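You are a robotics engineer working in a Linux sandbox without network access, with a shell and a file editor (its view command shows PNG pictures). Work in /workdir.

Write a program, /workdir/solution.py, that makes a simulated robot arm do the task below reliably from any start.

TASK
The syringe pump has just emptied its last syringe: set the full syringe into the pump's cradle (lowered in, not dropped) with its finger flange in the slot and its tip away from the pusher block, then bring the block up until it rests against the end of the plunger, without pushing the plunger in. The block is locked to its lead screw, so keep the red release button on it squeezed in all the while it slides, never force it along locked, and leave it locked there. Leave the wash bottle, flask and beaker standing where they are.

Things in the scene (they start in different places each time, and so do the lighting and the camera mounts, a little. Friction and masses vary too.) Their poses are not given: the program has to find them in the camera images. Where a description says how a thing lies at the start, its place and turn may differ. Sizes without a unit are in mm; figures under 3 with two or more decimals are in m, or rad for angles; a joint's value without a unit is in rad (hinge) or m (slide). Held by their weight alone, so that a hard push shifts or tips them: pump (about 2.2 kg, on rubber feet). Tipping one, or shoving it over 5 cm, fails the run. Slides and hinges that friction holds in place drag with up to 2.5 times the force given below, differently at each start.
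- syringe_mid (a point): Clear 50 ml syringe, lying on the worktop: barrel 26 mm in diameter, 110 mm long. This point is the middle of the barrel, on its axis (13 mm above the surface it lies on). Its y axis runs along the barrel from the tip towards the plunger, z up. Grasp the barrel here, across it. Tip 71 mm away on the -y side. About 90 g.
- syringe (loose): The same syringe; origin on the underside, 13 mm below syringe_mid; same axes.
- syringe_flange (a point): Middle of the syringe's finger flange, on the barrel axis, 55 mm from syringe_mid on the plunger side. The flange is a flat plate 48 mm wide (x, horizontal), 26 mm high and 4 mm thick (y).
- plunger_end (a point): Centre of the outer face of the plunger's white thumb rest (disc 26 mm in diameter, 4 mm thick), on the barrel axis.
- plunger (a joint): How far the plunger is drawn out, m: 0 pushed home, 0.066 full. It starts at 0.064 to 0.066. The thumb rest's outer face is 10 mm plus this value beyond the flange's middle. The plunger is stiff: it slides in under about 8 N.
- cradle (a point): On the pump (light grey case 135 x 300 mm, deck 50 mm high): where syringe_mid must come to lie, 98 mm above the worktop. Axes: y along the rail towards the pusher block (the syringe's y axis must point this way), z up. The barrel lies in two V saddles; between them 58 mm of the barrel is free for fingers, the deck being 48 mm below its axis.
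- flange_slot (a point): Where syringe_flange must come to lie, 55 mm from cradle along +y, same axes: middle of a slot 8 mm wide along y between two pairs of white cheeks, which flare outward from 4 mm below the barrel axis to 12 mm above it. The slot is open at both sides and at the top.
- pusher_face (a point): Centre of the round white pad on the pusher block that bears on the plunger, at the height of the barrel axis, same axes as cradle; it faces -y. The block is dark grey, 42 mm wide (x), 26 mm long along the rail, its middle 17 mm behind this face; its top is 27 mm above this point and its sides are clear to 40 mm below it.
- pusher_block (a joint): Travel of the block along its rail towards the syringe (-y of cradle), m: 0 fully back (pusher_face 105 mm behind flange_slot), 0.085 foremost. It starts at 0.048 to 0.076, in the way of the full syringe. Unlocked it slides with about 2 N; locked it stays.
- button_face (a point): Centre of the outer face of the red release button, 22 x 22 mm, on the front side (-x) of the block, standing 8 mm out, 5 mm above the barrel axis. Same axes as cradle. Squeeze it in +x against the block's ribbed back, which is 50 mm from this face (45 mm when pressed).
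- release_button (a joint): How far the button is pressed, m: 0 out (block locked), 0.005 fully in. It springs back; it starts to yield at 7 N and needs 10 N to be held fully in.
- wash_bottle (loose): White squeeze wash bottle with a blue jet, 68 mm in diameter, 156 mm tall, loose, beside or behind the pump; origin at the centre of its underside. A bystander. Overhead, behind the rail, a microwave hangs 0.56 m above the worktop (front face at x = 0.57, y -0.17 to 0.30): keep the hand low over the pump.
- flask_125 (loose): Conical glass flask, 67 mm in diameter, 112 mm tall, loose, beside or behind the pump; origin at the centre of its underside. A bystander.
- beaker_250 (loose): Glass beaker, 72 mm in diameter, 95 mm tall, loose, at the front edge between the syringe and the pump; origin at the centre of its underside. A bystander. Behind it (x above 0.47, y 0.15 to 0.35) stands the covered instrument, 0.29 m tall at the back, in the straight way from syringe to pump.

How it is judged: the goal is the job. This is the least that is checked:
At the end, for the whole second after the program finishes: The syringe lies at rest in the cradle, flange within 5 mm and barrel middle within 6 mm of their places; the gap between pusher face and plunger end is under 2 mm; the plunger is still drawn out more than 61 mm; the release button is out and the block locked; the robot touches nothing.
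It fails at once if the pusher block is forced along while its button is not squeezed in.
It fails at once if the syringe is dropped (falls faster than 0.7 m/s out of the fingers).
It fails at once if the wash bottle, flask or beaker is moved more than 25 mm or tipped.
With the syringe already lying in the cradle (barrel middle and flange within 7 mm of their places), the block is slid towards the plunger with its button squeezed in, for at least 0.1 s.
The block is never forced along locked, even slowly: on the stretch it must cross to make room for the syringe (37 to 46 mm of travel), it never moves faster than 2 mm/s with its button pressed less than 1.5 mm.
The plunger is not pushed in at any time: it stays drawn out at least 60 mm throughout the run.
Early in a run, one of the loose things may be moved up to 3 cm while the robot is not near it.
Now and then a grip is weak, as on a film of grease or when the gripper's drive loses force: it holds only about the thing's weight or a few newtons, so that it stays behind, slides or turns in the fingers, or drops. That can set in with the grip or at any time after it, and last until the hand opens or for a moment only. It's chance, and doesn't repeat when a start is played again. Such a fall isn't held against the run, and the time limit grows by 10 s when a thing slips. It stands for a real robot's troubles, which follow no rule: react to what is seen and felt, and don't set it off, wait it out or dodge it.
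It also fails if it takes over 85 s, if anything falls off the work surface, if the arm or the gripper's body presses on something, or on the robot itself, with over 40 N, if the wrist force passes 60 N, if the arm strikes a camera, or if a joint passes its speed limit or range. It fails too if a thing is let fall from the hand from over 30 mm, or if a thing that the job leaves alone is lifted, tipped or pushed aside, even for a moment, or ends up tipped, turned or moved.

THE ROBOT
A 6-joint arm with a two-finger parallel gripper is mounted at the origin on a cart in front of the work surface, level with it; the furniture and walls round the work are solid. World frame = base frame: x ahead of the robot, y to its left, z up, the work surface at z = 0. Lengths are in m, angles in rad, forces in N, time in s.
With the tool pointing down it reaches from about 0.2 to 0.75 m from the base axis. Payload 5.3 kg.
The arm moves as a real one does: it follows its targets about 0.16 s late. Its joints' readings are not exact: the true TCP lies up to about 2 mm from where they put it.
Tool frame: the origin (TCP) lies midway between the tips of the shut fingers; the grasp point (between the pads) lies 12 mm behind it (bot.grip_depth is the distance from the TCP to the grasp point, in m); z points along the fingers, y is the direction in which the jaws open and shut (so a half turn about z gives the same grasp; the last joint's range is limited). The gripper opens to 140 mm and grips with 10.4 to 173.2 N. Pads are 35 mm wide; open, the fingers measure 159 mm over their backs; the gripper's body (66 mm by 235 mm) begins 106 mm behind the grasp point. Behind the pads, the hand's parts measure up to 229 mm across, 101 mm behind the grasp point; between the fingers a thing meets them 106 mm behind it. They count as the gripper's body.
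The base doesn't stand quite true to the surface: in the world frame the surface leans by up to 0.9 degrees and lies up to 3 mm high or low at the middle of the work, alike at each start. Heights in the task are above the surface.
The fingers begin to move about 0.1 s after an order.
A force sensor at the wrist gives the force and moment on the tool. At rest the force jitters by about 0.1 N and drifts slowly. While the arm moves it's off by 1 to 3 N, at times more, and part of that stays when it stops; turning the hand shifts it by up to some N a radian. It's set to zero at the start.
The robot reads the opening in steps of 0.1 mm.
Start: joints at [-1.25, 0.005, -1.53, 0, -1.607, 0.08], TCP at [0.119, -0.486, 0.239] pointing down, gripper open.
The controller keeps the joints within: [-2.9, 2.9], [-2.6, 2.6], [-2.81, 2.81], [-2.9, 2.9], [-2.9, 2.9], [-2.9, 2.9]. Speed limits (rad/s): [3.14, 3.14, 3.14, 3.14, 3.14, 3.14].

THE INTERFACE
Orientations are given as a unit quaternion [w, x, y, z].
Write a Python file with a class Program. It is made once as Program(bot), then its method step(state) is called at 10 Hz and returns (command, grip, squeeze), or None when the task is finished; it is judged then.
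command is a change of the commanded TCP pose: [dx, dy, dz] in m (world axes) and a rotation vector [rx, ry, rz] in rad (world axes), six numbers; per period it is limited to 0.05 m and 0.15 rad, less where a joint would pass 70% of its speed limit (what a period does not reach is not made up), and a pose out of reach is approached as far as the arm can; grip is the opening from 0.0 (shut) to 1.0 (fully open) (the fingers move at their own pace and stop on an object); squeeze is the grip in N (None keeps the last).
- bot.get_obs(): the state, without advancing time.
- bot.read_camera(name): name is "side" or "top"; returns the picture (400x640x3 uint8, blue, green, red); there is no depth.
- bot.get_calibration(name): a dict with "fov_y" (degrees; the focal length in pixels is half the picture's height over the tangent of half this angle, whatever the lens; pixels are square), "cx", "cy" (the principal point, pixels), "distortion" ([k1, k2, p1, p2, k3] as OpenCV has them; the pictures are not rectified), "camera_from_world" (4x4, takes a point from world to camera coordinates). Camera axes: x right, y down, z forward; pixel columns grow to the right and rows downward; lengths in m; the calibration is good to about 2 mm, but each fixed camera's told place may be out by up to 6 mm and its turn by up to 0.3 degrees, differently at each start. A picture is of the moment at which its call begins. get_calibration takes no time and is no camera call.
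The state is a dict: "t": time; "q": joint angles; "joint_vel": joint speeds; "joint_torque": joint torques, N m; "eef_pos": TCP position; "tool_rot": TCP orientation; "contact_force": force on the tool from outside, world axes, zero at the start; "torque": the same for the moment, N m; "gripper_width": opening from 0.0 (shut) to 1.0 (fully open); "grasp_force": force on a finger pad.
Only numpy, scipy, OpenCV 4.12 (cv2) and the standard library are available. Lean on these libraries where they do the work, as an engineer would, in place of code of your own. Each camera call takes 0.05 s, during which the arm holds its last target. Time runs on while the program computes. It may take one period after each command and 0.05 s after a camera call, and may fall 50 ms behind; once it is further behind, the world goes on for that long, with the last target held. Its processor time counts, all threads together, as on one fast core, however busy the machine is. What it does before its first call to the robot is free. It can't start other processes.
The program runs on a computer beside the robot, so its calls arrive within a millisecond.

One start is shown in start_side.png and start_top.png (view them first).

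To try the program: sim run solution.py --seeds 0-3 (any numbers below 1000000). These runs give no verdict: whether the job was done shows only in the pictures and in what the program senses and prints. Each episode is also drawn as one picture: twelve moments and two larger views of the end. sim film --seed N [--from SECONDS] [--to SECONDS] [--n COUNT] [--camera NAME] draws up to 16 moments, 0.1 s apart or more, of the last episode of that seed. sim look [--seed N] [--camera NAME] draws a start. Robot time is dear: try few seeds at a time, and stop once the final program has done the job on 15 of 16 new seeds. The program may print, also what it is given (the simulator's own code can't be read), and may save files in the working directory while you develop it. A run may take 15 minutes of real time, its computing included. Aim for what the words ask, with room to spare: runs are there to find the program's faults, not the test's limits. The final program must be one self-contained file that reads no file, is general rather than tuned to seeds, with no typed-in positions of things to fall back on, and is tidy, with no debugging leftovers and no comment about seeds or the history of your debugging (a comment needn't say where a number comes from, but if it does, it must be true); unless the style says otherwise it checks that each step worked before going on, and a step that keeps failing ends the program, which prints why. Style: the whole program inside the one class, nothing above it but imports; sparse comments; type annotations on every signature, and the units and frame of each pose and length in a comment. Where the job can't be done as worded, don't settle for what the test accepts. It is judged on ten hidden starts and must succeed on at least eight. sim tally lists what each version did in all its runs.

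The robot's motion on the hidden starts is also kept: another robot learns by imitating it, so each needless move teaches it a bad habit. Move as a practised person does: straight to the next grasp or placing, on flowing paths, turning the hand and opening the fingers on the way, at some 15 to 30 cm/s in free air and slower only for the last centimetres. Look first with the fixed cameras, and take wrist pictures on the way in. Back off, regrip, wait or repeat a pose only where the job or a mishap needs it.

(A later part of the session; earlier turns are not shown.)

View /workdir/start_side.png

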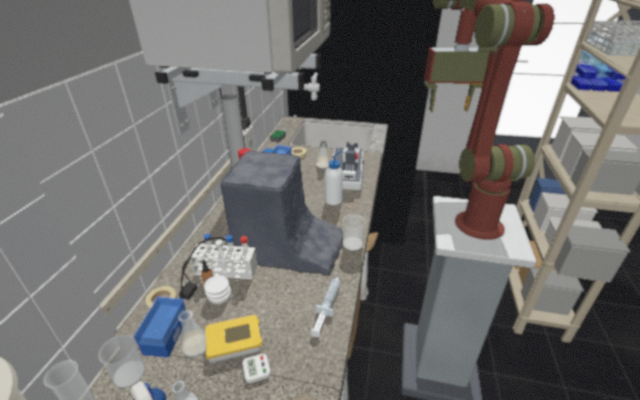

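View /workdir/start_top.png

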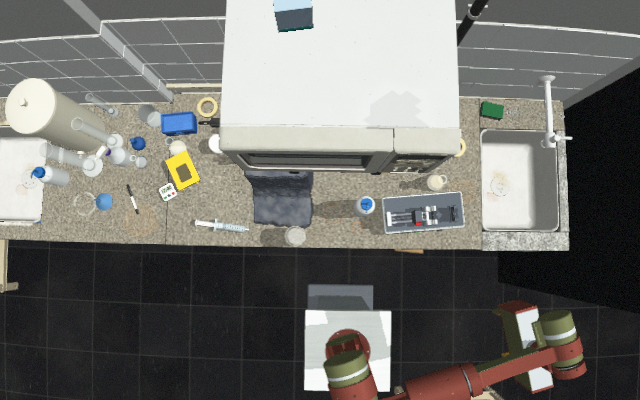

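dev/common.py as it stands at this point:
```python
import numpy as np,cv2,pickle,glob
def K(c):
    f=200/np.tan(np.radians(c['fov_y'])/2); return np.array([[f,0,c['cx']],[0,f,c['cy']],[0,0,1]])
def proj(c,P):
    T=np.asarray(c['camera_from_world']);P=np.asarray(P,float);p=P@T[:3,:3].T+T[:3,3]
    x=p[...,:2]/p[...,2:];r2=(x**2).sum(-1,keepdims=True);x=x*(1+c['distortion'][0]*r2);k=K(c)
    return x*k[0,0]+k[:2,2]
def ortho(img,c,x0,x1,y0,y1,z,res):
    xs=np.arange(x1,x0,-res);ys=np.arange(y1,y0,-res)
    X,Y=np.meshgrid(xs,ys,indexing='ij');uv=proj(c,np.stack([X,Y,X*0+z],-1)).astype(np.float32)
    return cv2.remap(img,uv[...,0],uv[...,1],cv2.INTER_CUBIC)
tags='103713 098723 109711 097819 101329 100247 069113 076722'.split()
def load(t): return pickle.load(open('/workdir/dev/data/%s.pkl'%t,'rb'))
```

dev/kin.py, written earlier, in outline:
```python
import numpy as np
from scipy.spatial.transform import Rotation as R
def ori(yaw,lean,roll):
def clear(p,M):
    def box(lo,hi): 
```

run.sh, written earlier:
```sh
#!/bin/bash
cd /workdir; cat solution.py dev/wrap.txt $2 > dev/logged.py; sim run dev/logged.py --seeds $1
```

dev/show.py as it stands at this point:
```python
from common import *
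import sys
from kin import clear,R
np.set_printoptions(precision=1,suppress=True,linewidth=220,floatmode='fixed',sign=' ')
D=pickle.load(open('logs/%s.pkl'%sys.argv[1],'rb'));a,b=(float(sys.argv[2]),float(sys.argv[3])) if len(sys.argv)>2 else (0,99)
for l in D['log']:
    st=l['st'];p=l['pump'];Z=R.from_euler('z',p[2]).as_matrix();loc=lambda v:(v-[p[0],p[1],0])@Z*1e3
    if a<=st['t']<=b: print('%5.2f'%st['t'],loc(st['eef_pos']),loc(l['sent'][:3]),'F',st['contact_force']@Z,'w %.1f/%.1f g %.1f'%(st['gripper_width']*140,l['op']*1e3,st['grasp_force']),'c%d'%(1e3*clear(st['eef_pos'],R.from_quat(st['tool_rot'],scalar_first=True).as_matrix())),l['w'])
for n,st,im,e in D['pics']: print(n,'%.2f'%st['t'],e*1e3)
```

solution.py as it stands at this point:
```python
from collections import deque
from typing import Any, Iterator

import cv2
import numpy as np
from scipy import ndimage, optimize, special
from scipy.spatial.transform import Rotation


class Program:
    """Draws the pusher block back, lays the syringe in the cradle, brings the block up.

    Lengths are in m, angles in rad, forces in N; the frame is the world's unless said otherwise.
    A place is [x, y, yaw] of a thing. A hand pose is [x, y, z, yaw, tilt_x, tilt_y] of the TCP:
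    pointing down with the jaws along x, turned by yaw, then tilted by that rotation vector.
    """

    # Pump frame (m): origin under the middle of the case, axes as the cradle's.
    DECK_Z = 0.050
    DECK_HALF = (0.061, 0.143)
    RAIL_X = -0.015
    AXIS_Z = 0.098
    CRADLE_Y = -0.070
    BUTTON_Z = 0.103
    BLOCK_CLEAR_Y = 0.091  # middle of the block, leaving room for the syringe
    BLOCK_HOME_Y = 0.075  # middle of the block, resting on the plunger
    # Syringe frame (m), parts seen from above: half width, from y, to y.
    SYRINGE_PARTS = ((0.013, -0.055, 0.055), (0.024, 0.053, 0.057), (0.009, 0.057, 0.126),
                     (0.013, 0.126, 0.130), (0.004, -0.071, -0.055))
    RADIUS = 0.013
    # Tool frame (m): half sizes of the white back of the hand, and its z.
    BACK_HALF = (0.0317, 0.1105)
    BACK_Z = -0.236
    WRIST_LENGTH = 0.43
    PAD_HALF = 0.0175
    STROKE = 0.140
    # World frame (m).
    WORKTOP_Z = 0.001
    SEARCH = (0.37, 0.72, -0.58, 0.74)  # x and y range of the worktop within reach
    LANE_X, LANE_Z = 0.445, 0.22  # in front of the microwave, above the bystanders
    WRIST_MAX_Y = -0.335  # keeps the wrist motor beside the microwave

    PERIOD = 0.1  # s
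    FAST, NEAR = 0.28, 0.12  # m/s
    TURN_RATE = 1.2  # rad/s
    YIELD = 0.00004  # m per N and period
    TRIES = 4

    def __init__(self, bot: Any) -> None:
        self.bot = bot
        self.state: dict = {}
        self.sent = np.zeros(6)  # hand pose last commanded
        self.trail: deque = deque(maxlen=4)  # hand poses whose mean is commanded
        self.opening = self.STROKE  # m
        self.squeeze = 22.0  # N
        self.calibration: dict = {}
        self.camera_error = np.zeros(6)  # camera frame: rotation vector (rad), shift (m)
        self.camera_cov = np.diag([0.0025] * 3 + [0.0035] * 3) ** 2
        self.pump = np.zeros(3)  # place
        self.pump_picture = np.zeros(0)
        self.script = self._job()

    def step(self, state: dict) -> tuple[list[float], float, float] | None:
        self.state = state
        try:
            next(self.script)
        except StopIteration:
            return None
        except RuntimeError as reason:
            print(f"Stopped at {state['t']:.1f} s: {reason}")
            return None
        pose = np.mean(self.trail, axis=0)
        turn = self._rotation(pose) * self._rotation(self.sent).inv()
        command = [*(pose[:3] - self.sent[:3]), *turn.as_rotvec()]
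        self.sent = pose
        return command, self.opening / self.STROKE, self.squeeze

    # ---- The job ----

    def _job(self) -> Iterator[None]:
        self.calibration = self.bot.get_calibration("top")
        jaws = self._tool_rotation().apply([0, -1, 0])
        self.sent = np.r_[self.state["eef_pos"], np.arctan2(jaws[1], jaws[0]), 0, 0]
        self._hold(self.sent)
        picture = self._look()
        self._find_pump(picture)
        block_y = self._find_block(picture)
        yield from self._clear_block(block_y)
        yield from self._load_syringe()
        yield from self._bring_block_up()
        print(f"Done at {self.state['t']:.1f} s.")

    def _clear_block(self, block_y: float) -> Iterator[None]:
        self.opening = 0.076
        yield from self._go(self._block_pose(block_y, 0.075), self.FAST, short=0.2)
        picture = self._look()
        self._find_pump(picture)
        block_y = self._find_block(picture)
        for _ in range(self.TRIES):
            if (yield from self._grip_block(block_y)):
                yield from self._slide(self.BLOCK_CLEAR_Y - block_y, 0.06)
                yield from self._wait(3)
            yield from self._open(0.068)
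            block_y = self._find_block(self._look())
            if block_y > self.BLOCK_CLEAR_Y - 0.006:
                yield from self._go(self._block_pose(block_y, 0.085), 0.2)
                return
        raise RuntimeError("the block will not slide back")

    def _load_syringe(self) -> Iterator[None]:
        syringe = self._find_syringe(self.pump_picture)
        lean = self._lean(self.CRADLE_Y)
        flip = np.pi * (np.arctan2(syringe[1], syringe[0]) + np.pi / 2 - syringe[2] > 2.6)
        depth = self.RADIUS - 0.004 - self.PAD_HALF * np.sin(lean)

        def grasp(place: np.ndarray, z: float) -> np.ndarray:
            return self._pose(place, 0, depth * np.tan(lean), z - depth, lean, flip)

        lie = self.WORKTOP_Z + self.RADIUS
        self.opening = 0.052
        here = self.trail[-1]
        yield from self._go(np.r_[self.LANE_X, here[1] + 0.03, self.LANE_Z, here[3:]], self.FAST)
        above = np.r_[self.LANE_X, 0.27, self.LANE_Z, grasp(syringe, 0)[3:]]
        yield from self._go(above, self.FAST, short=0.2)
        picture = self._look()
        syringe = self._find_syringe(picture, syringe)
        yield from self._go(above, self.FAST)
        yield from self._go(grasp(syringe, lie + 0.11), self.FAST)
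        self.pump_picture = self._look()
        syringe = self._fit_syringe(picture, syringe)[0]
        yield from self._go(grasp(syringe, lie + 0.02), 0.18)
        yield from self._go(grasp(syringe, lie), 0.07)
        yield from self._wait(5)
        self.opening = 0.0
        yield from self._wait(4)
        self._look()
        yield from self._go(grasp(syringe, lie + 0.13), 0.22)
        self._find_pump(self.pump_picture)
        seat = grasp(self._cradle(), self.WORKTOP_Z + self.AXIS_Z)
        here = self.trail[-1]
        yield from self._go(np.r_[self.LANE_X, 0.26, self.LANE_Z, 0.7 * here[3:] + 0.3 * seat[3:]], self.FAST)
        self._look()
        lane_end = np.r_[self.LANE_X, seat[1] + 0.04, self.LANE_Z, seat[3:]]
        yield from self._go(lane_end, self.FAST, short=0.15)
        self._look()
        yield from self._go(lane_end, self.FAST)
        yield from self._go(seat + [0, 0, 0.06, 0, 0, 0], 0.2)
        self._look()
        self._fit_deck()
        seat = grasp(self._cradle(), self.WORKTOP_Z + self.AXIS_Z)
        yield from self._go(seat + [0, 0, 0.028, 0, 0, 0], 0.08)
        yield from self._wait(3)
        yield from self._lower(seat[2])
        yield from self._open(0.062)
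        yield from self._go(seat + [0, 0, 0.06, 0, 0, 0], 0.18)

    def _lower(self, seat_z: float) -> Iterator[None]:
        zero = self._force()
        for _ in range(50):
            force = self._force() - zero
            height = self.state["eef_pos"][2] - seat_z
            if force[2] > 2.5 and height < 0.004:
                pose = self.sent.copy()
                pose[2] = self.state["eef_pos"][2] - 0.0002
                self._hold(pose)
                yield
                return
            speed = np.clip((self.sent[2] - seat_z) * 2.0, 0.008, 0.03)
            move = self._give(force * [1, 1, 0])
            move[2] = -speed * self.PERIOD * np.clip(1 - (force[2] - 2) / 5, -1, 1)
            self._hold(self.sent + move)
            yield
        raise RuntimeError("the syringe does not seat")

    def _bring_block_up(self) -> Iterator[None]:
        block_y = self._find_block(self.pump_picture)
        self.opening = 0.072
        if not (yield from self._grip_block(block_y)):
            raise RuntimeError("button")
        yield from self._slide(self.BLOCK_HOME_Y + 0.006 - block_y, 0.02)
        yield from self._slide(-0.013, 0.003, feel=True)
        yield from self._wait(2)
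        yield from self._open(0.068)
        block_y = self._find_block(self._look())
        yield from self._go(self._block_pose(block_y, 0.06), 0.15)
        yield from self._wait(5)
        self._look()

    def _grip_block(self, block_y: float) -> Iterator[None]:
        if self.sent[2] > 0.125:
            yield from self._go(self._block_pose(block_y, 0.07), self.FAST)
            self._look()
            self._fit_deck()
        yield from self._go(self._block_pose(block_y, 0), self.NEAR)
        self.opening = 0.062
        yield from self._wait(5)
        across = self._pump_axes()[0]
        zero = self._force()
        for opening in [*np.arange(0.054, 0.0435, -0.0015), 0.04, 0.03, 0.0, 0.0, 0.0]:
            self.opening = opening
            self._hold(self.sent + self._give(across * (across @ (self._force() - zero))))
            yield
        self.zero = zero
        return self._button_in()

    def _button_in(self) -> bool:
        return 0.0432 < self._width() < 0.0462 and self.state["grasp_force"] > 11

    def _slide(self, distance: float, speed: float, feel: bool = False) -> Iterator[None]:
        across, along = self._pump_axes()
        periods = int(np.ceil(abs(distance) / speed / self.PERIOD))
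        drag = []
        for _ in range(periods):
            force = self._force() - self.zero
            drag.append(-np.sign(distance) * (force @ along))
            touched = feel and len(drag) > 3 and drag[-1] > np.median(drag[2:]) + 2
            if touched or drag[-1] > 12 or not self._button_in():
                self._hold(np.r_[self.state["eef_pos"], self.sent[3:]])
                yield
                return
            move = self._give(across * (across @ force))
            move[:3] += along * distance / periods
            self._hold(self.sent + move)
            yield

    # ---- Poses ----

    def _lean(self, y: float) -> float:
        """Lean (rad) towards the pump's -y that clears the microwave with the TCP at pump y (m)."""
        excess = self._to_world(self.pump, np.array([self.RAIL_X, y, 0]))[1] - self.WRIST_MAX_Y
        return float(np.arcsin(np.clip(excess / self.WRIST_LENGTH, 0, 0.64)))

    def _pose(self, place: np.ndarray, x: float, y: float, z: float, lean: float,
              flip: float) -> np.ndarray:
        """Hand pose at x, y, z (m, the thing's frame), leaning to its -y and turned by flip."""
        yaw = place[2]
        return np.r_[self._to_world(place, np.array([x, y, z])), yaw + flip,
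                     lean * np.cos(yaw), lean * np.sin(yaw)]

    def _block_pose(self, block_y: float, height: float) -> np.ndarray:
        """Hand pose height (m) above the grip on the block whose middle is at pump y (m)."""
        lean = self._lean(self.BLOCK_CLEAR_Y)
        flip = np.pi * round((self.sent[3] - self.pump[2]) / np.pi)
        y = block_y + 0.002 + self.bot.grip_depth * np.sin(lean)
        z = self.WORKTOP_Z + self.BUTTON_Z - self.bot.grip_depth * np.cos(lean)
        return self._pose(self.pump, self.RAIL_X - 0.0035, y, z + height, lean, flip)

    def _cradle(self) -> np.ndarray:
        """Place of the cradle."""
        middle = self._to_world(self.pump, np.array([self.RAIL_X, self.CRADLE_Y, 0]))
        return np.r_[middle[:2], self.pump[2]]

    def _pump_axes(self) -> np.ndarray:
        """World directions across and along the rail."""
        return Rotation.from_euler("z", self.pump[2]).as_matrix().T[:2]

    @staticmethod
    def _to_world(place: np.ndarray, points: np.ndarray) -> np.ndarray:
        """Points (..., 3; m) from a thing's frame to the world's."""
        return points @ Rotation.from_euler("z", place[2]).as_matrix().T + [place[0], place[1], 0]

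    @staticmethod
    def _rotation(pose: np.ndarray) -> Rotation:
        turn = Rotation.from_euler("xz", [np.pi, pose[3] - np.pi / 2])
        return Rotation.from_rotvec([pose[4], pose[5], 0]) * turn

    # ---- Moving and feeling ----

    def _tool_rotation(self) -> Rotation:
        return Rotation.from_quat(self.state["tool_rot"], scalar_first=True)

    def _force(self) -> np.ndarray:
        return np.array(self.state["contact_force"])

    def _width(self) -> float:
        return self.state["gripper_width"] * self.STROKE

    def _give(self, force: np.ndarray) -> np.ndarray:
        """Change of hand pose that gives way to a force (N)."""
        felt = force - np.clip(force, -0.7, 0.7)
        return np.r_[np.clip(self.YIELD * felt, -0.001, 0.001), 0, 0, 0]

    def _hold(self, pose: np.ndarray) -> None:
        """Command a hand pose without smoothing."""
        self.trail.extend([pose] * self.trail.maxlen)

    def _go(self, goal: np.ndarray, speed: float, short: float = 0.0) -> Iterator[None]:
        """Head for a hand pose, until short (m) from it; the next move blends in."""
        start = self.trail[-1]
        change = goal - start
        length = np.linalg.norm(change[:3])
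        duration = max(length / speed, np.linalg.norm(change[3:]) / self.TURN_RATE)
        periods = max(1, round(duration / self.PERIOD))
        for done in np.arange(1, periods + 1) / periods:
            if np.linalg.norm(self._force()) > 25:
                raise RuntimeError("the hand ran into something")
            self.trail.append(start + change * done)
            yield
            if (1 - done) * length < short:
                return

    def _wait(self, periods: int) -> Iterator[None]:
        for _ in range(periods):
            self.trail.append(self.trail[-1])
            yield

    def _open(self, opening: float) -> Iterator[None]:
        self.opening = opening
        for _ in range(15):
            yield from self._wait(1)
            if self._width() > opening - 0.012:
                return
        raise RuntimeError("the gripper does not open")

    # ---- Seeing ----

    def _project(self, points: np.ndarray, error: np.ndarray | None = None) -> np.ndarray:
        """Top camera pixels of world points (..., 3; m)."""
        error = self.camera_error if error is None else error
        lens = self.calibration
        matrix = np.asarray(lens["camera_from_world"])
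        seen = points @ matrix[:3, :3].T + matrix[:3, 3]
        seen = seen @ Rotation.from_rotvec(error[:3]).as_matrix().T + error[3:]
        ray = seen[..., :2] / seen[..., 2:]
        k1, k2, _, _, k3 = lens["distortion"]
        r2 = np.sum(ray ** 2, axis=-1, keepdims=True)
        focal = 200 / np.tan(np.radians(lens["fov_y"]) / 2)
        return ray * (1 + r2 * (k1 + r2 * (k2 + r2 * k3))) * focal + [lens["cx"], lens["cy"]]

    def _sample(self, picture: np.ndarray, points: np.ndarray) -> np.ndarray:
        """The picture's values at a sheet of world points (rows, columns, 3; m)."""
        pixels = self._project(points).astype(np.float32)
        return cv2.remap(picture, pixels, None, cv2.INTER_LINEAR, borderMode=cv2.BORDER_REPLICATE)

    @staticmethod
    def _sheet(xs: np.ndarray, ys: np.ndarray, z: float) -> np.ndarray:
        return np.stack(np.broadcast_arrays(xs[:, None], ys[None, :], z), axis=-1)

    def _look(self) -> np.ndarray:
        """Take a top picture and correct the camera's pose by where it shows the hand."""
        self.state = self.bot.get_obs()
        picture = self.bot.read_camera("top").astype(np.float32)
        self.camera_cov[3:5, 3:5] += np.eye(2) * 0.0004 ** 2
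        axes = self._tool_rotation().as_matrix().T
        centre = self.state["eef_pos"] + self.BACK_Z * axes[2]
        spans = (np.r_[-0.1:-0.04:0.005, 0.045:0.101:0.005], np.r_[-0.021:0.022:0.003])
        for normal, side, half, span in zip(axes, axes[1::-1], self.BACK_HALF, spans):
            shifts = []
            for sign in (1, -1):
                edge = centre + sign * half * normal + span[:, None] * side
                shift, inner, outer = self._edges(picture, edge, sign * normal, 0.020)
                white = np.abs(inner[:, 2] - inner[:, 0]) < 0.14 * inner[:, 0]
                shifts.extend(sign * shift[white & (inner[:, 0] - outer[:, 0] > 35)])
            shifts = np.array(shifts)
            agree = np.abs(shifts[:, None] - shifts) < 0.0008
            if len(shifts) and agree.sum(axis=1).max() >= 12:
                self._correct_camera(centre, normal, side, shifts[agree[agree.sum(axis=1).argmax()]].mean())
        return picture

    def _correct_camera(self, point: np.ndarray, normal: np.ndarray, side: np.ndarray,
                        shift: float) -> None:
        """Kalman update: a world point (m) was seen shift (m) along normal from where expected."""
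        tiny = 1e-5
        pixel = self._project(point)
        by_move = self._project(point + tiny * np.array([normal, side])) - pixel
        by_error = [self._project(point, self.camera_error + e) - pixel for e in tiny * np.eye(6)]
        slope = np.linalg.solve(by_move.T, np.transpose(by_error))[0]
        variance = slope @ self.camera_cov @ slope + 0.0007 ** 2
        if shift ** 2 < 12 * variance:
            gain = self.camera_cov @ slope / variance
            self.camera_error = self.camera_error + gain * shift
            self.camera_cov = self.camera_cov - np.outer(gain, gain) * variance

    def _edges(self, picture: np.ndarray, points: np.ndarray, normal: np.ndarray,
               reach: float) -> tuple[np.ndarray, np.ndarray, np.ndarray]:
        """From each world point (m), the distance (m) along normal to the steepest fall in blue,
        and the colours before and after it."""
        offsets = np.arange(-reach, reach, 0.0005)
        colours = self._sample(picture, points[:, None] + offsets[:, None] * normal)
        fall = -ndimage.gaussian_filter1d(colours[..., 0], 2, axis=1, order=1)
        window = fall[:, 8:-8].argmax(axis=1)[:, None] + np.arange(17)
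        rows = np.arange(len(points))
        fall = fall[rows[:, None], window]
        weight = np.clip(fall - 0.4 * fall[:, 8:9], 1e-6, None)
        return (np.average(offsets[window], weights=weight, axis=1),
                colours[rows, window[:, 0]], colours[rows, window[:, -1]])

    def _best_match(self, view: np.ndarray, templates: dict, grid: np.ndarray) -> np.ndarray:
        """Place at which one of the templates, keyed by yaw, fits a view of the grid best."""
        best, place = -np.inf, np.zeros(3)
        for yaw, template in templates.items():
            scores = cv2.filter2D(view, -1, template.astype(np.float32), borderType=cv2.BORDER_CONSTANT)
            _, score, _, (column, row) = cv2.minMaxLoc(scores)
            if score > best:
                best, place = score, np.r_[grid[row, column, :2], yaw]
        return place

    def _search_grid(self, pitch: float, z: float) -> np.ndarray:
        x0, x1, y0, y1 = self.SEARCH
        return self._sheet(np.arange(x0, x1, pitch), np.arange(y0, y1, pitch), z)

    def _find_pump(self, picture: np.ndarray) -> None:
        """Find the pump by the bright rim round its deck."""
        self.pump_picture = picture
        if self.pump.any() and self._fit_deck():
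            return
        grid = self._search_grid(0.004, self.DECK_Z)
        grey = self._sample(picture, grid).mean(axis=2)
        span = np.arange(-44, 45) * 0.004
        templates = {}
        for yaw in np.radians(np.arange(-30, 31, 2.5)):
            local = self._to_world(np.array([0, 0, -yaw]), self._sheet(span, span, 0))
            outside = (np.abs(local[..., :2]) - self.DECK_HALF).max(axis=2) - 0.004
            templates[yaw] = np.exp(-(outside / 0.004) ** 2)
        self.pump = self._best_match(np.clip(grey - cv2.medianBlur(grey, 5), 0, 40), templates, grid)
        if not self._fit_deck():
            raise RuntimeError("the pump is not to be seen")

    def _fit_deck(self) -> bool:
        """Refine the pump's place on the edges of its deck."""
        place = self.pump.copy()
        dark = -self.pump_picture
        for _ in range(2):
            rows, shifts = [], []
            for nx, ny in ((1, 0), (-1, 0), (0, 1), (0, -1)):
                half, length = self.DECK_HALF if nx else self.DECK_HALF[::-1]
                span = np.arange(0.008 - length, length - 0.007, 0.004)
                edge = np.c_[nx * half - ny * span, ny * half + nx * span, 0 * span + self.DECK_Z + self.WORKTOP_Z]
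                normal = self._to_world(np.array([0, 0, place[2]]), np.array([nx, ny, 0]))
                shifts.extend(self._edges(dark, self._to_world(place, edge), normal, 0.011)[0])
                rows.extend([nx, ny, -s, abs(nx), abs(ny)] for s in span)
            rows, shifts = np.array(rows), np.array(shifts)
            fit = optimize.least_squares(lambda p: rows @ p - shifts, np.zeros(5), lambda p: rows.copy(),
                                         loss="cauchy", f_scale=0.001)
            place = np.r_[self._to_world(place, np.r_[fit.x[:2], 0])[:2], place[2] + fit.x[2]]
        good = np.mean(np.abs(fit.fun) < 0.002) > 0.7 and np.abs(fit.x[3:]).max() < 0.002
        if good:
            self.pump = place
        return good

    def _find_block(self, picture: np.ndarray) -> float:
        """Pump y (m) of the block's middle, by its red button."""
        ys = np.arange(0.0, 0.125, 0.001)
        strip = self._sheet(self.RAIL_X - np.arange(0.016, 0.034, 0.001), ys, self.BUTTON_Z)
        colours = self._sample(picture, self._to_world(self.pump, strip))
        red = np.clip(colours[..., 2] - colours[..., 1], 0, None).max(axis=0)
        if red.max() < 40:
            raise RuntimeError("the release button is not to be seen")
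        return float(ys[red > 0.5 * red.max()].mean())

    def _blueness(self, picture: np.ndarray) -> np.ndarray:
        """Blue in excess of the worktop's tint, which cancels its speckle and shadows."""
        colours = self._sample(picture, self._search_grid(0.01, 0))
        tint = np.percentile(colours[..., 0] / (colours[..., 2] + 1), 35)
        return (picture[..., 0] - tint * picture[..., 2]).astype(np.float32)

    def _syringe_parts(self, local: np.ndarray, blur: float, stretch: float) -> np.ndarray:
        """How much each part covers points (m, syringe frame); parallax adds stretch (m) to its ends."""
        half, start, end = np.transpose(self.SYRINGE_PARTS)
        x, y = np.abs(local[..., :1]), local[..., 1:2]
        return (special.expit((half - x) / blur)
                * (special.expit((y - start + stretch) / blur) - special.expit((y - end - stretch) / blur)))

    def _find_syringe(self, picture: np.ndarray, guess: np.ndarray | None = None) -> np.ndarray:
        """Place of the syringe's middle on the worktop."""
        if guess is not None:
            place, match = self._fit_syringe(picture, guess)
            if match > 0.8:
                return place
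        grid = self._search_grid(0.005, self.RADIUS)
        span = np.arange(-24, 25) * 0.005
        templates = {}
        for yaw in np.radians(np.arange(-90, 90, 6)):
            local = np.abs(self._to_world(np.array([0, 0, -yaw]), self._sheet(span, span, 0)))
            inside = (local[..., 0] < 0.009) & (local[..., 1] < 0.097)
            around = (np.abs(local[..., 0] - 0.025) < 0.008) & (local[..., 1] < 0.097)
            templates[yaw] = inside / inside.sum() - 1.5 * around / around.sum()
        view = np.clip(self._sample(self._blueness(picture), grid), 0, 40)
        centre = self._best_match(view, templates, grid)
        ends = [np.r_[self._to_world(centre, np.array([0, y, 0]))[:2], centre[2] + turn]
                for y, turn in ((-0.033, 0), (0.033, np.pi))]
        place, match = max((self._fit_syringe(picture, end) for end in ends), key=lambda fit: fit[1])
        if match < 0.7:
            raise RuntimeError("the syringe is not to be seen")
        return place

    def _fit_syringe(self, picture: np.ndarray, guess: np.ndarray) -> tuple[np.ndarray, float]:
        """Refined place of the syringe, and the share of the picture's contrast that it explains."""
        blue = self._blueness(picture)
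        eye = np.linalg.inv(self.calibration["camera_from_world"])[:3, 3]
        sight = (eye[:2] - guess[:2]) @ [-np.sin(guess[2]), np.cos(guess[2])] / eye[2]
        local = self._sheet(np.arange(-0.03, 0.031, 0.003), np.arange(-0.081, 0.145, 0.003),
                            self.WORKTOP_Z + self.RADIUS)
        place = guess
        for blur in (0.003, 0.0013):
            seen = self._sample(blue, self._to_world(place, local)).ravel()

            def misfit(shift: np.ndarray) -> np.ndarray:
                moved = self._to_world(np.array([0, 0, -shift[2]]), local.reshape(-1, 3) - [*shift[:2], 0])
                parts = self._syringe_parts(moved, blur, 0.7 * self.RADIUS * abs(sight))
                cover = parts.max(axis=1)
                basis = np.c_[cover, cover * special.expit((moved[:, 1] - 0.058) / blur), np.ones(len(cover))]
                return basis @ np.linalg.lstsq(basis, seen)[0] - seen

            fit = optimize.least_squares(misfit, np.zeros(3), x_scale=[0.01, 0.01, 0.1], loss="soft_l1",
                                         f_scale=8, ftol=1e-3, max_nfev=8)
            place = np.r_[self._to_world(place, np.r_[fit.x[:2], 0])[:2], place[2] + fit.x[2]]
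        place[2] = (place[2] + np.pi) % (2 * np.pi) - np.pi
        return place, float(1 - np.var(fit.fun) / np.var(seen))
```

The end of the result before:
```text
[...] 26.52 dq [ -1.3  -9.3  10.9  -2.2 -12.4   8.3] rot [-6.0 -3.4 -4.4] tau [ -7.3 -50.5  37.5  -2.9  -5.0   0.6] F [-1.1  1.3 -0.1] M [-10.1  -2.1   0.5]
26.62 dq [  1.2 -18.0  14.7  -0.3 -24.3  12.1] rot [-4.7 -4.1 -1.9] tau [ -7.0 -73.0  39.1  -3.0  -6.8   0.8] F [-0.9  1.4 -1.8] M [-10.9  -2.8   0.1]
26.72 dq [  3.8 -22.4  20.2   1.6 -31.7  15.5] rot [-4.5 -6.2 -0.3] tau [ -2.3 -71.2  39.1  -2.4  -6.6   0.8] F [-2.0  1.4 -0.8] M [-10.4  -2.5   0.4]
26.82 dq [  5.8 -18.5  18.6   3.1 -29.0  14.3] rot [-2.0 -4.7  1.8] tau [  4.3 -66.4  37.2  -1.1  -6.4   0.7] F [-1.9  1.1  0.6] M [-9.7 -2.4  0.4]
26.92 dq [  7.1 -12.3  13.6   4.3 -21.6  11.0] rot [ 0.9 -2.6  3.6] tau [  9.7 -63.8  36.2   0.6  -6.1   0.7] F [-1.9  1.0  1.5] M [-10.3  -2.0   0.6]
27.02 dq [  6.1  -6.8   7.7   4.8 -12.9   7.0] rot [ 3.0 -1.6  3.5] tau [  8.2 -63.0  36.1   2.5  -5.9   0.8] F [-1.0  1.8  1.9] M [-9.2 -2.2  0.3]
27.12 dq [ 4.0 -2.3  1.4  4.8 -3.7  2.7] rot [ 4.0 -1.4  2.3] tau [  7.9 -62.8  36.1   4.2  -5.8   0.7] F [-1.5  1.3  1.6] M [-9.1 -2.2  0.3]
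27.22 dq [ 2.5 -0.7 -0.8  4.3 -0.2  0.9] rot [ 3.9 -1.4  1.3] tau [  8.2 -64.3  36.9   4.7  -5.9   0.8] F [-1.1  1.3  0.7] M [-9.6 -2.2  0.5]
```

```bash
cd /workdir/dev; cat > pv.py <<'E'
from common import *
import sys
D=pickle.load(open('logs/%s.pkl'%sys.argv[1],'rb'));o=[]
for n,st,im,e in D['pics']:
    if len(sys.argv)>2 and not float(sys.argv[2])<=st['t']<=float(sys.argv[3]):continue
    u,v=proj(D['cal'][n],st['eef_pos']+[0,0,.05]);a=cv2.resize(cv2.getRectSubPix(im,(120,100),(round(u)+.5,round(v)+.5)),None,fx=4,fy=4,interpolation=cv2.INTER_CUBIC)
    cv2.putText(a,'%.1f'%st['t'],(5,20),0,.7,(0,255,255),2);o.append(a)
o+=[o[0]*0]*(-len(o)%4)
cv2.imwrite('a.png',np.vstack([np.hstack(o[i:i+4]) for i in range(0,len(o),4)]))
E
python3 pv.py 098723
```

View /workdir/dev/a.png

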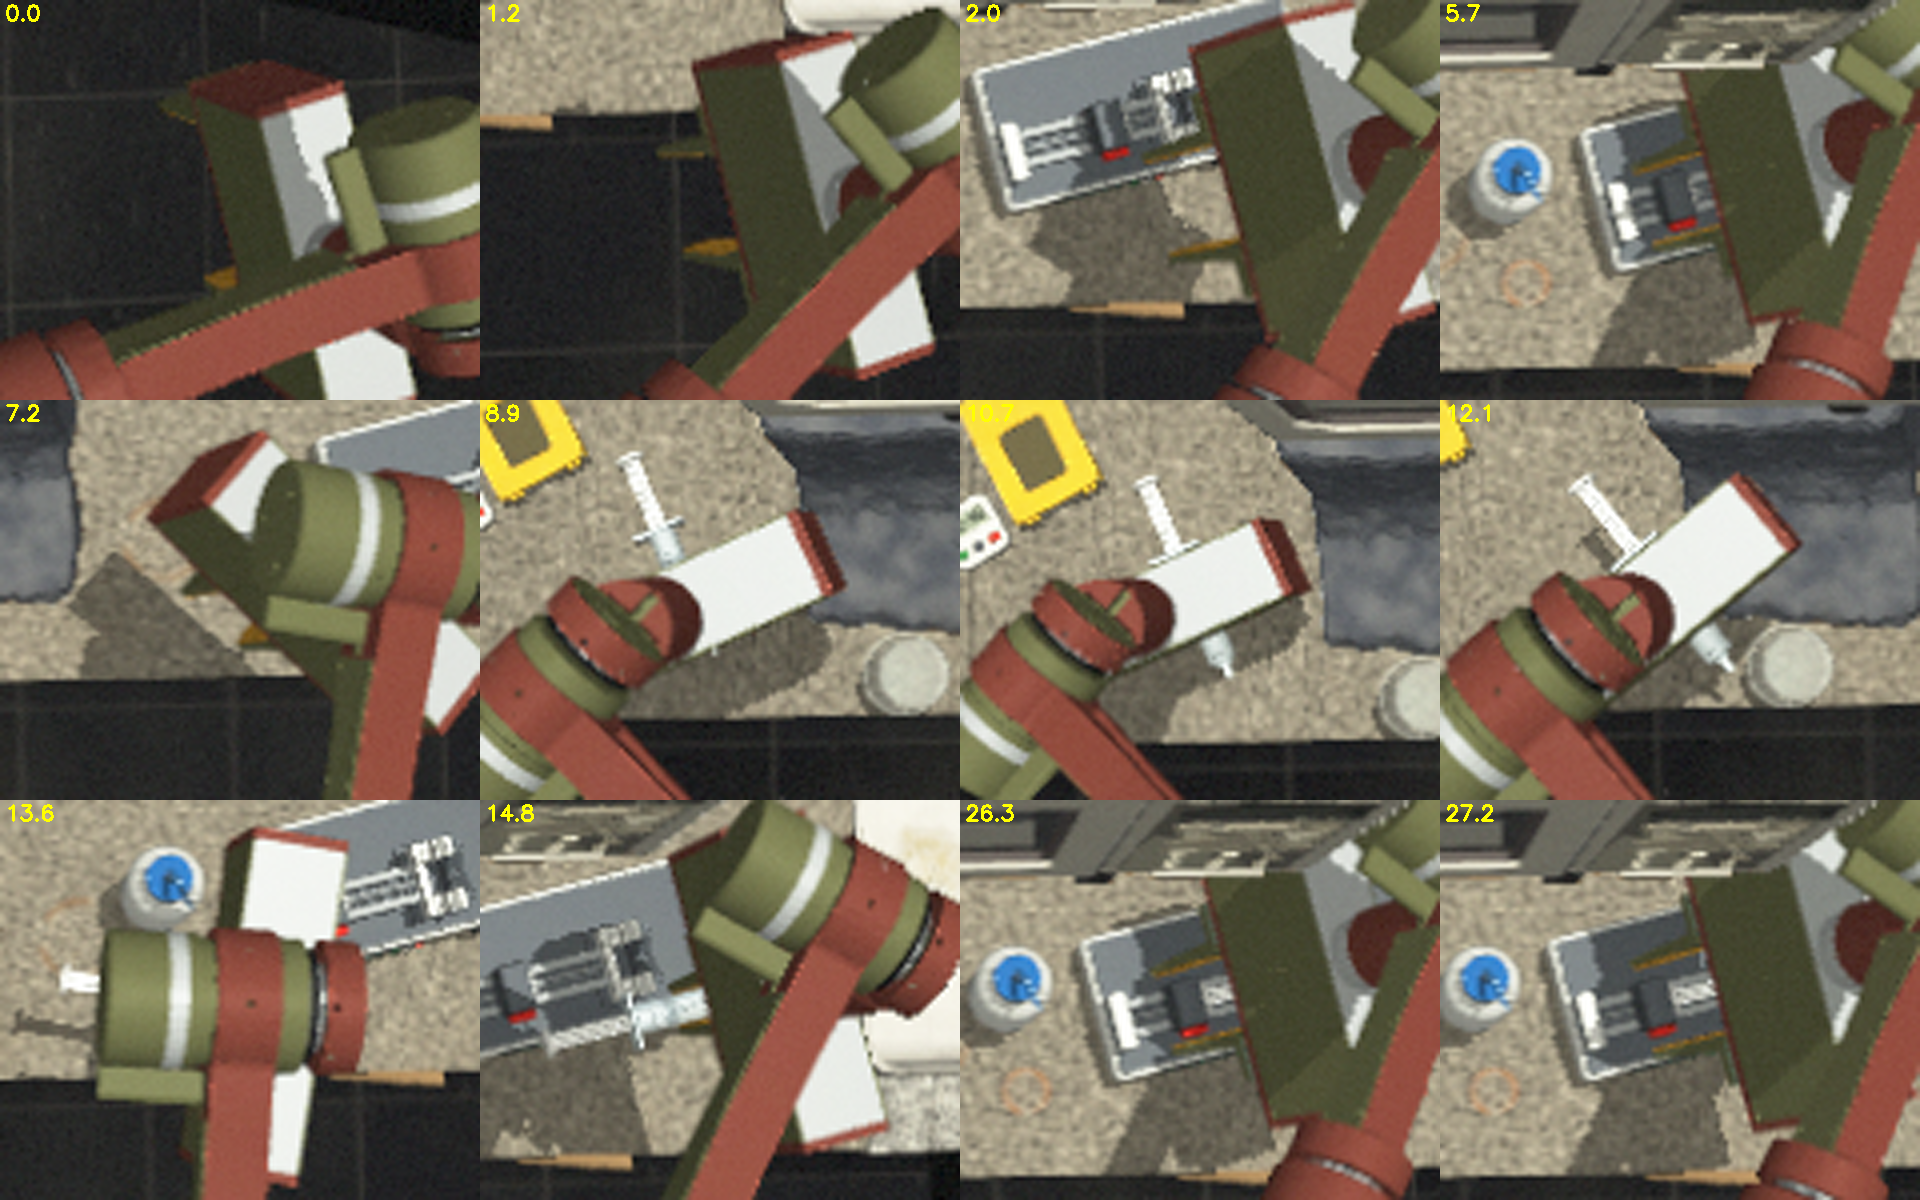

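```bash
cd /workdir; cat > dev/edit1.py <<'E'
s=open('solution.py').read()
a=s.index('    # ---- The job ----');b=s.index('    # ---- Poses ----')
s=s[:a]+'''    # ---- The job ----

    def _job(self) -> Iterator[None]:
        self.calibration = self.bot.get_calibration("top")
        jaws = self._tool_rotation().apply([0, -1, 0])
        self.sent = np.r_[self.state["eef_pos"], np.arctan2(jaws[1], jaws[0]), 0, 0]
        self._hold(self.sent)
        yield from self._clear_block()
        yield from self._load_syringe()
        yield from self._bring_block_up()
        print(f"Done at {self.state['t']:.1f} s.")

    def _clear_block(self) -> Iterator[None]:
        self.opening = self.BLOCK_OPENING
        self._find_pump(self._look())
        yield from self._go(self._block_pose(self._find_block(self.pump_picture), 0.07), self.FAST, short=0.2)
        self._find_pump(self._look())
        block_y = self._find_block(self.pump_picture)
        for _ in range(self.TRIES):
            if (yield from self._grip_block(block_y, 1)):
                yield from self._slide_back(self.BLOCK_CLEAR_Y - block_y)
            yield from self._open(self.BLOCK_OPENING)
            self.picture = self._look()
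            block_y = self.block_y = self._find_block(self.picture)
            if block_y > self.BLOCK_CLEAR_Y - 0.004:
                return
            print("The block is not far enough back; gripping it again.")
        raise RuntimeError("the block will not slide back")

    def _load_syringe(self) -> Iterator[None]:
        syringe = self._find_syringe(self.picture)
        if syringe is None:
            raise RuntimeError("the syringe is not to be seen")
        self.opening = self.BLOCK_OPENING
        yield from self._go(self.trail[-1] + self._up(0.075), 0.22)
        yield from self._go(self._lane(self.trail[-1][1] + 0.01, self.trail[-1]), self.FAST)
        for _ in range(self.TRIES):
            if (yield from self._pick(syringe)) and (yield from self._carry()) and (yield from self._seat()):
                return
            print(f"The syringe is not in the hand at {self.state['t']:.1f} s; looking for it.")
            yield from self._stand_back()
            self._find_pump(self._look())
            syringe = self._find_syringe(self.pump_picture)
            if syringe is None:
                raise RuntimeError("the syringe does not lie where it can be picked up")
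        raise RuntimeError("the syringe keeps slipping")

    def _pick(self, syringe: np.ndarray) -> Iterator[None]:
        """Grip the syringe lying at a place; returns whether it is held."""
        lie = self.WORKTOP_Z + self.RADIUS
        self.opening, self.squeeze = self.SYRINGE_OPENING, self.SYRINGE_SQUEEZE
        syringe = self._choose_grip(syringe)
        if self.trail[-1][1] < 0 < syringe[1] - 0.3:
            above = self._lane(self.LANE_END_Y, self._syringe_pose(syringe, lie))
            yield from self._go(above, self.FAST, short=0.12)
            syringe = self._refind_syringe(self._look(), syringe)
            yield from self._go(self._lane(self.LANE_END_Y, self._syringe_pose(syringe, lie)), self.FAST)
        yield from self._go(self._syringe_pose(syringe, lie + 0.12), self.FAST)
        yield from self._go(self._syringe_pose(syringe, lie + 0.07), 0.2)
        self.pump_picture = self._look()
        syringe, match = self._fit_syringe(self.pump_picture, syringe)
        if match < self.MATCH:
            return False
        grip = self._syringe_pose(syringe, lie)
        yield from self._go(grip + self._up(0.015), 0.18)
        yield from self._go(grip, 0.06)
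        yield from self._wait(4)
        self.opening = 0.0
        yield from self._wait(4)
        if not self._holding():
            return False
        held, match = self._fit_syringe(self._look(), syringe)
        tcp = self._to_local(held if match > self.MATCH else syringe, self.state["eef_pos"])
        self.grip_shift = tcp[1] - self._to_local(syringe, grip[:3])[1]
        print("grip", match, self.grip_shift, held - syringe)
        return True

    def _carry(self) -> Iterator[None]:
        """Bring the syringe over the cradle; returns whether it is still held."""
        self._find_pump(self.pump_picture)
        lifted, seat = self.trail[-1] + self._up(0.13), self._seat_pose()
        if not (yield from self._go(lifted, 0.22, holding=True)):
            return False
        if lifted[1] > self.LANE_END_Y:
            via = self._lane(self.LANE_END_Y, 0.75 * lifted + 0.25 * seat)
        else:
            via = np.r_[lifted[:2], self.LANE_Z, lifted[3:]]
        if not (yield from self._go(via, self.FAST, holding=True)):
            return False
        if not (yield from self._go(self._lane(seat[1] + 0.03, seat), self.FAST, holding=True)):
            return False
        self._look()
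        self._fit_deck()
        return (yield from self._go(self._seat_pose() + self._up(0.06), 0.2, holding=True))

    def _seat(self) -> Iterator[None]:
        """Lower the syringe until the cradle bears it, and let go; returns whether it was held so far."""
        if not (yield from self._go(self._seat_pose() + self._up(0.03), 0.1, holding=True)):
            return False
        self._look()
        self._fit_deck()
        seat = self._seat_pose()
        self.squeeze = self.LIGHT_SQUEEZE
        yield from self._go(seat + self._up(0.026), 0.04)
        yield from self._wait(2)
        zero = self._force()
        borne = 0
        for _ in range(50):
            if not self._holding():
                return False
            force = self._force() - zero
            height = self.state["eef_pos"][2] - seat[2]
            borne = borne + 1 if force[2] > 2 else 0
            if (borne and height < 0.0035) or (borne > 12 and height < 0.012) or height < -0.005:
                print("seat", height, force)
                self._halt()
                yield from self._open(0.060)
                return True
            move = self._give(force * [1, 1, 0])
            speed = np.clip(3 * (self.sent[2] - seat[2]), 0.008, 0.035)
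            move[2] = -speed * self.PERIOD * np.clip((10 - force[2]) / 8, -0.5, 1)
            self._hold(self.sent + move)
            yield
        raise RuntimeError("the syringe does not go down into the cradle")

    def _stand_back(self) -> Iterator[None]:
        """Take the open hand out of the top camera's view of the worktop."""
        self._hold(self.sent)
        self.opening = self.SYRINGE_OPENING
        yield from self._wait(2)
        here = self.trail[-1]
        yield from self._go(np.r_[here[:2], max(here[2], 0.17), here[3:]], 0.22)
        yield from self._go(self._lane(here[1], here), self.FAST)
        yield from self._go(np.r_[0.28, 0.6 * here[1], self.LANE_Z, here[3], 0, 0], self.FAST)
        yield from self._wait(5)

    def _bring_block_up(self) -> Iterator[None]:
        yield from self._go(self.trail[-1] + self._up(0.06), 0.18)
        self.opening = self.BLOCK_OPENING
        block_y = self.block_y
        for _ in range(self.TRIES):
            touched = False
            if (yield from self._grip_block(block_y, -1)):
                touched = yield from self._slide_up(block_y - self.BLOCK_HOME_Y)
            yield from self._open(self.BLOCK_OPENING)
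            block_y = self._find_block(self._look())
            print("home", touched, block_y)
            if touched and abs(block_y - self.BLOCK_HOME_Y) < 0.006:
                yield from self._go(self.trail[-1] + self._up(0.06), 0.15)
                yield from self._wait(4)
                return
            if block_y < self.BLOCK_HOME_Y - 0.006:
                break
            print("The block is not yet against the plunger; gripping it again.")
        raise RuntimeError("the block does not come to rest against the plunger")

    def _grip_block(self, block_y: float, way: int) -> Iterator[None]:
        """Squeeze the button of the block at pump y (m); returns whether it is in.

        The hand arrives moving the way (+1, -1) it will slide, which takes up the joints' friction.
        """
        if self.trail[-1][2] > 0.125:
            yield from self._go(self._block_pose(block_y - way * 0.009, 0.07), self.FAST)
            yield from self._go(self._block_pose(block_y - way * 0.009, 0.03), 0.15)
            self._look()
            self._fit_deck()
        yield from self._go(self._block_pose(block_y - way * 0.009, 0), self.NEAR)
        yield from self._go(self._block_pose(block_y + way * 0.003, 0), 0.03)
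        self.opening, self.squeeze = 0.058, self.BUTTON_SQUEEZE
        yield from self._wait(4)
        self.zero = self._force()
        for self.opening in (0.052, 0.050, 0.048, 0.046, 0.044, 0.040, 0.0):
            self._follow_rail(0)
            yield
        for _ in range(6):
            if self._button_in():
                return True
            self._follow_rail(0)
            yield
        return False

    def _slide_back(self, distance: float) -> Iterator[None]:
        """Slide the gripped block back by distance (m), stopping at once if the button comes out."""
        along, start = self._pump_axes()[1], self.state["eef_pos"]
        speed = 0.0
        for _ in range(40):
            gone = (self.state["eef_pos"] - start) @ along
            drag = (self.zero - self._force()) @ along
            if gone > distance - 0.001 or drag > 14 or not self._button_in():
                break
            if gone > 0.002:
                self.drags.append(drag)
            speed = np.clip(2.2 * (distance - gone), 0.012, min(speed + 0.02, 0.06))
            self._follow_rail(speed * self.PERIOD)
            yield
        self._halt()

    def _slide_up(self, distance: float) -> Iterator[None]:
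        """Slide the gripped block towards the plunger, about distance (m) away; returns whether it was felt."""
        along, start = self._pump_axes()[1], self.state["eef_pos"]
        touched = False
        for _ in range(80):
            gone = (start - self.state["eef_pos"]) @ along
            drag = (self._force() - self.zero) @ along
            if gone > distance + 0.008 or not self._button_in():
                break
            if touched := drag > np.median(self.drags) + 2:
                break
            if gone > 0.001:
                self.drags.append(drag)
            self._follow_rail(-np.clip(1.5 * (distance - 0.004 - gone), 0.0035, 0.015) * self.PERIOD)
            yield
        self._halt()
        return touched

    def _follow_rail(self, distance: float) -> None:
        """Move by distance (m) along the rail, giving way to forces across it."""
        along = self._pump_axes()[1]
        force = self._force() - self.zero
        move = self._give(force - along * (force @ along))
        self._hold(self.sent + move + np.r_[along * distance, 0, 0, 0])

    def _button_in(self) -> bool:
        return 0.0435 < self._width() < 0.0458 and self.state["grasp_force"] > 11

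    def _holding(self) -> bool:
        return 0.020 < self._width() < 0.030

'''+s[b:]
s=s.replace('''    def _cradle(self) -> np.ndarray:
        """Place of the cradle."""
        middle = self._to_world(self.pump, np.array([self.RAIL_X, self.CRADLE_Y, 0]))
        return np.r_[middle[:2], self.pump[2]]
''','''    def _syringe_pose(self, place: np.ndarray, z: float) -> np.ndarray:
        """Hand pose gripping a syringe at a place, its axis at z (m); the pads end 4 mm above its underside."""
        depth = self.RADIUS - 0.004 - self.PAD_HALF * np.sin(self.grip_lean)
        return self._pose(place, 0, depth * np.tan(self.grip_lean), z - depth, self.grip_lean, self.grip_flip)

    def _seat_pose(self) -> np.ndarray:
        """Hand pose with the held syringe in the cradle."""
        middle = self._to_world(self.pump, np.array([self.RAIL_X, self.CRADLE_Y + self.grip_shift, 0]))
        return self._syringe_pose(np.r_[middle[:2], self.pump[2]], self.WORKTOP_Z + self.AXIS_Z)

    def _choose_grip(self, syringe: np.ndarray) -> np.ndarray:
        """Pick the grip that turns the hand least within the last joint's range; returns the
        syringe's place with its yaw unwound to suit."""
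        middle = np.arctan2(syringe[1], syringe[0]) + np.pi / 2 + 0.06  # hand yaw at mid range
        options = [(abs(yaw + flip - self.sent[3]) + abs(yaw - self.pump[2]), yaw, flip)
                   for yaw in syringe[2] + 2 * np.pi * np.arange(-1, 2) for flip in (0, np.pi)
                   if abs(yaw + flip - middle) < 2.7]
        _, yaw, self.grip_flip = min(options)
        self.grip_lean = self._lean(self.CRADLE_Y)
        return np.r_[syringe[:2], yaw]

    def _lane(self, y: float, like: np.ndarray) -> np.ndarray:
        """Hand pose at y (m) on the lane, turned like another pose but not leaning to the microwave."""
        return np.r_[self.LANE_X, y, self.LANE_Z, like[3], like[4], min(like[5], 0)]

    @staticmethod
    def _up(height: float) -> np.ndarray:
        """Change of hand pose that raises it by height (m)."""
        return np.array([0, 0, height, 0, 0, 0])
''')
s=s.replace('''    @staticmethod
    def _rotation(''','''    def _to_local(self, place: np.ndarray, points: np.ndarray) -> np.ndarray:
        """Points (..., 3; m) from the world's frame to a thing's."""
        return self._to_world(np.array([0, 0, -place[2]]), points - [place[0], place[1], 0])

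    @staticmethod
    def _rotation(''')
s=s.replace('''    def _go(self, goal: np.ndarray, speed: float, short: float = 0.0) -> Iterator[None]:
        """Head for a hand pose, until short (m) from it; the next move blends in."""''','''    def _halt(self) -> None:
        """Stop the hand where it is."""
        self._hold(np.r_[self.state["eef_pos"], self.sent[3:]])

    def _go(self, goal: np.ndarray, speed: float, short: float = 0.0,
            holding: bool = False) -> Iterator[None]:
        """Head for a hand pose, until short (m) from it; the next move blends in.
        Returns False if the syringe should be held and is not."""''')
s=s.replace('''            self.trail.append(start + change * done)
            yield
            if (1 - done) * length < short:
                return
''','''            if holding and not self._holding():
                return False
            self.trail.append(start + change * done)
            yield
            if (1 - done) * length < short:
                break
        return True
''')
s=s.replace("if self._width() > opening - 0.012:","if self._width() > opening - 0.016:")
s=s.replace("y = block_y + 0.002 + self.bot","y = block_y + self.bot").replace("self.RAIL_X - 0.0035","self.RAIL_X - 0.002")
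s=s.replace("np.abs(fit.x[3:]).max() < 0.002","np.abs(fit.x[3:]).max() < 0.005")
s=s.replace("self._to_world(np.array([0, 0, -yaw]), self._sheet","self._to_local(np.array([0, 0, yaw]), self._sheet")
s=s.replace("felt = force - np.clip(force, -0.7, 0.7)","felt = force - np.clip(force, -1, 1)").replace("self.YIELD * felt,","self.YIELD * felt,")
s=s.replace("    YIELD = 0.00004  # m per N and period\n","""    YIELD = np.array([0.00004, 0.00004, 0.00007])  # m per N and period
    BLOCK_OPENING, SYRINGE_OPENING = 0.076, 0.052  # m
    BUTTON_SQUEEZE, SYRINGE_SQUEEZE, LIGHT_SQUEEZE = 16.0, 25.0, 12.0  # N
    MATCH = 0.7  # share of the contrast that a fitted syringe must explain
""").replace("    WRIST_MAX_Y","    LANE_END_Y = 0.27  # beyond it the hand may come down\n    WRIST_MAX_Y")
s=s.replace("BLOCK_CLEAR_Y = 0.091","BLOCK_CLEAR_Y = 0.089")
s=s.replace("self.squeeze = 22.0  # N","self.squeeze = self.BUTTON_SQUEEZE  # N\n        self.zero = np.zeros(3)  # wrist force before the fingers shut on the block\n        self.drags: deque = deque([5.0], maxlen=9)  # latest forces needed to slide the block")
s=s.replace("        self.script =","""        self.picture = np.zeros(0)
        self.hidden = np.zeros(0)  # pixels of the latest picture that the robot covers
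        self.block_y = 0.0  # m, pump frame
        self.grip_flip = self.grip_lean = 0.0  # rad, hand against syringe
        self.grip_shift = 0.0  # m, of the hand along the syringe's y
        self.script =""")
s=s.replace('''        spans = (np.r_''','''        self._mark_hidden(axes)
        spans = (np.r_''')
s=s.replace('''    def _correct_camera(''','''    def _mark_hidden(self, axes: np.ndarray) -> None:
        """Mark the pixels covered by the hand, its fingers, the wrist motor and the forearm."""
        tcp = self.state["eef_pos"]
        wrist = tcp - self.WRIST_LENGTH * axes[2]
        bearing = self.state["q"][0]
        ahead = np.array([np.cos(bearing), np.sin(bearing), 0])
        left = np.cross(ahead, axes[2])
        cube = np.indices((2, 2, 2)).reshape(3, -1).T * 2 - 1
        arm = cube @ np.array([ahead, left, axes[2]]) * 0.05
        solids = (tcp + (cube * [0.038, 0.123, 0.06] - [0, 0, 0.177]) @ axes,
                  np.r_[tcp - 0.2 * axes[2] + 0.8 * arm, wrist + arm],
                  np.r_[wrist + arm, wrist + 0.1 * left + arm],
                  np.r_[wrist + 0.04 * left + arm, wrist + 0.04 * left - 0.4 * ahead + [0, 0, 0.1] + arm],
                  *(tcp + (cube * [0.02, 0.01, 0.06] + [0, sign * (self._width() / 2 + 0.006), -0.06]) @ axes
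                    for sign in (1, -1)))
        self.hidden = np.zeros((400, 640), np.float32)
        for corners in solids:
            cv2.fillConvexPoly(self.hidden, cv2.convexHull(self._project(corners).round().astype(np.int32)), 1)

    def _correct_camera(''')
a=s.index('    def _find_syringe(');b=s.index('        grid = self._search_grid(0.005')
s=s[:a]+'''    def _refind_syringe(self, picture: np.ndarray, last: np.ndarray) -> np.ndarray:
        """Place of the syringe, which may have been moved a little from its last place."""
        place, match = self._fit_syringe(picture, last)
        if match < self.MATCH:
            place = self._find_syringe(picture)
        if place is None:
            return last
        return np.r_[place[:2], np.unwrap([last[2], place[2]])[1]]

    def _find_syringe(self, picture: np.ndarray) -> np.ndarray | None:
        """Place of the syringe's middle on the worktop."""
'''+s[b:]
s=s.replace('''        if match < 0.7:
            raise RuntimeError("the syringe is not to be seen")
        return place
''','''        return place if match > self.MATCH else None
''')
s=s.replace("grid), 0, 40)\n        centre","grid), 0, 40) * (1 - self._sample(self.hidden, grid))\n        centre")
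s=s.replace('''            seen = self._sample(blue, self._to_world(place, local)).ravel()
''','''            world = self._to_world(place, local)
            visible = self._sample(self.hidden, world) == 0
            if visible.sum() < 100:
                return guess, 0.0
            points, seen = local[visible], self._sample(blue, world)[visible]
''').replace("moved = self._to_world(np.array([0, 0, -shift[2]]), local.reshape(-1, 3) - [*shift[:2], 0])","moved = self._to_local(shift, points)")
s=s.replace("        place[2] = (place[2] + np.pi) % (2 * np.pi) - np.pi\n","")
open('solution.py','w').write(s)
E
python3 dev/edit1.py; cat > dev/sum.py <<'E'
from common import *
import sys,os
from kin import clear,R
np.set_printoptions(precision=1,suppress=True,linewidth=220,floatmode='fixed',sign=' ')
fs=sorted(glob.glob('logs/*.pkl'),key=os.path.getmtime)[-int(sys.argv[1]):]
for f in fs:
    D=pickle.load(open(f,'rb'));L=D['log'];p=D['pump'];Z=R.from_euler('z',p[2]).as_matrix()
    c=min((1e3*clear(l['st']['eef_pos'],R.from_quat(l['st']['tool_rot'],scalar_first=True).as_matrix()),l['st']['t']) for l in L)
    q=np.array([l['st']['q'] for l in L]);s=''
    for k in('_clear','_load','_bring'):
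        F=np.array([l['st']['contact_force']@Z for l in L if l['w'].startswith(k)])
        if len(F): s+=' %s %s..%s'%(k[1:3],F.min(0).round().astype(int),F.max(0).round().astype(int))
    print(f[5:11],'pump %.3f %.3f %.2f'%tuple(p),'clr %d@%.1f'%c,'q6 %.2f'%abs(q[:,5]).max(),'cpu %.2f'%max(l['cpu'] for l in L[1:]),s)
E
dev/run.sh 1-3; cd dev; python3 sum.py 3
```

```text
seed 1: ran (24.65 s, 0.1 s of it while the program computed)
  peaks (forces smoothed over 0.04 s; joint_speed as a share of its limit): {'wrist_N': 15.97, 'joint_speed': 0.39}
  printed:
    tag 098723
    grip 0.9623394809088234 -0.0004915684703798791 [-0.00126707  0.00430268 -0.00211331]
    seat 0.0056786202268136465 [-1.75519331 -3.07030914 15.77792893]
    home True 0.07450000000000001
    Done at 23.4 s.
seed 2: ran (21.34 s, 0.39 s of it while the program computed)
  peaks (forces smoothed over 0.04 s; joint_speed as a share of its limit): {'wrist_N': 8.38, 'joint_speed': 0.28}
  printed:
    tag 109711
    The syringe is not in the hand at 8.1 s; looking for it.
    The syringe is not in the hand at 11.3 s; looking for it.
    The syringe is not in the hand at 14.6 s; looking for it.
    The syringe is not in the hand at 17.9 s; looking for it.
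    Stopped at 19.9 s: the syringe keeps slipping
seed 3: ran (24.6 s, 0.05 s of it while the program computed)
  peaks (forces smoothed over 0.04 s; joint_speed as a share of its limit): {'wrist_N': 9.7, 'joint_speed': 0.33}
  printed:
    tag 097819
    grip 0.9652717228627371 -0.0003523841537017273 [ 0.00059141 -0.00019789 -0.00107374]
    seat 0.003676397673297957 [-1.48250961 -1.82570795 10.90007546]
    home True 0.07450000000000001
    Done at 23.3 s.
seed 1 drawn, picture: /workdir/pics/film_13_1.png
seed 2 drawn, picture: /workdir/pics/film_13_2.png
seed 3 drawn, picture: /workdir/pics/film_13_3.png
3 run
098723 pump 0.565 -0.233 0.23 clr 12@18.3 q6 2.31 cpu 0.12  cl [-8 -4 -6]..[ 7  1  3] lo [-3 -3 -4]..[  2   4  16] br [-9  0 -6]..[ 6  9  4]
097819 pump 0.527 -0.328 0.12 clr 23@17.9 q6 2.29 cpu 0.14  cl [-9 -3 -6]..[ 5  2  4] lo [-3 -3 -4]..[ 2  3  9] br [-9 -3 -6]..[ 6  5  3]
109711 pump 0.479 -0.262 -0.03 clr 29@6.1 q6 2.34 cpu 0.14  cl [-7 -3 -7]..[ 5  1  5] lo [-3 -3 -4]..[ 2  2  3]
```

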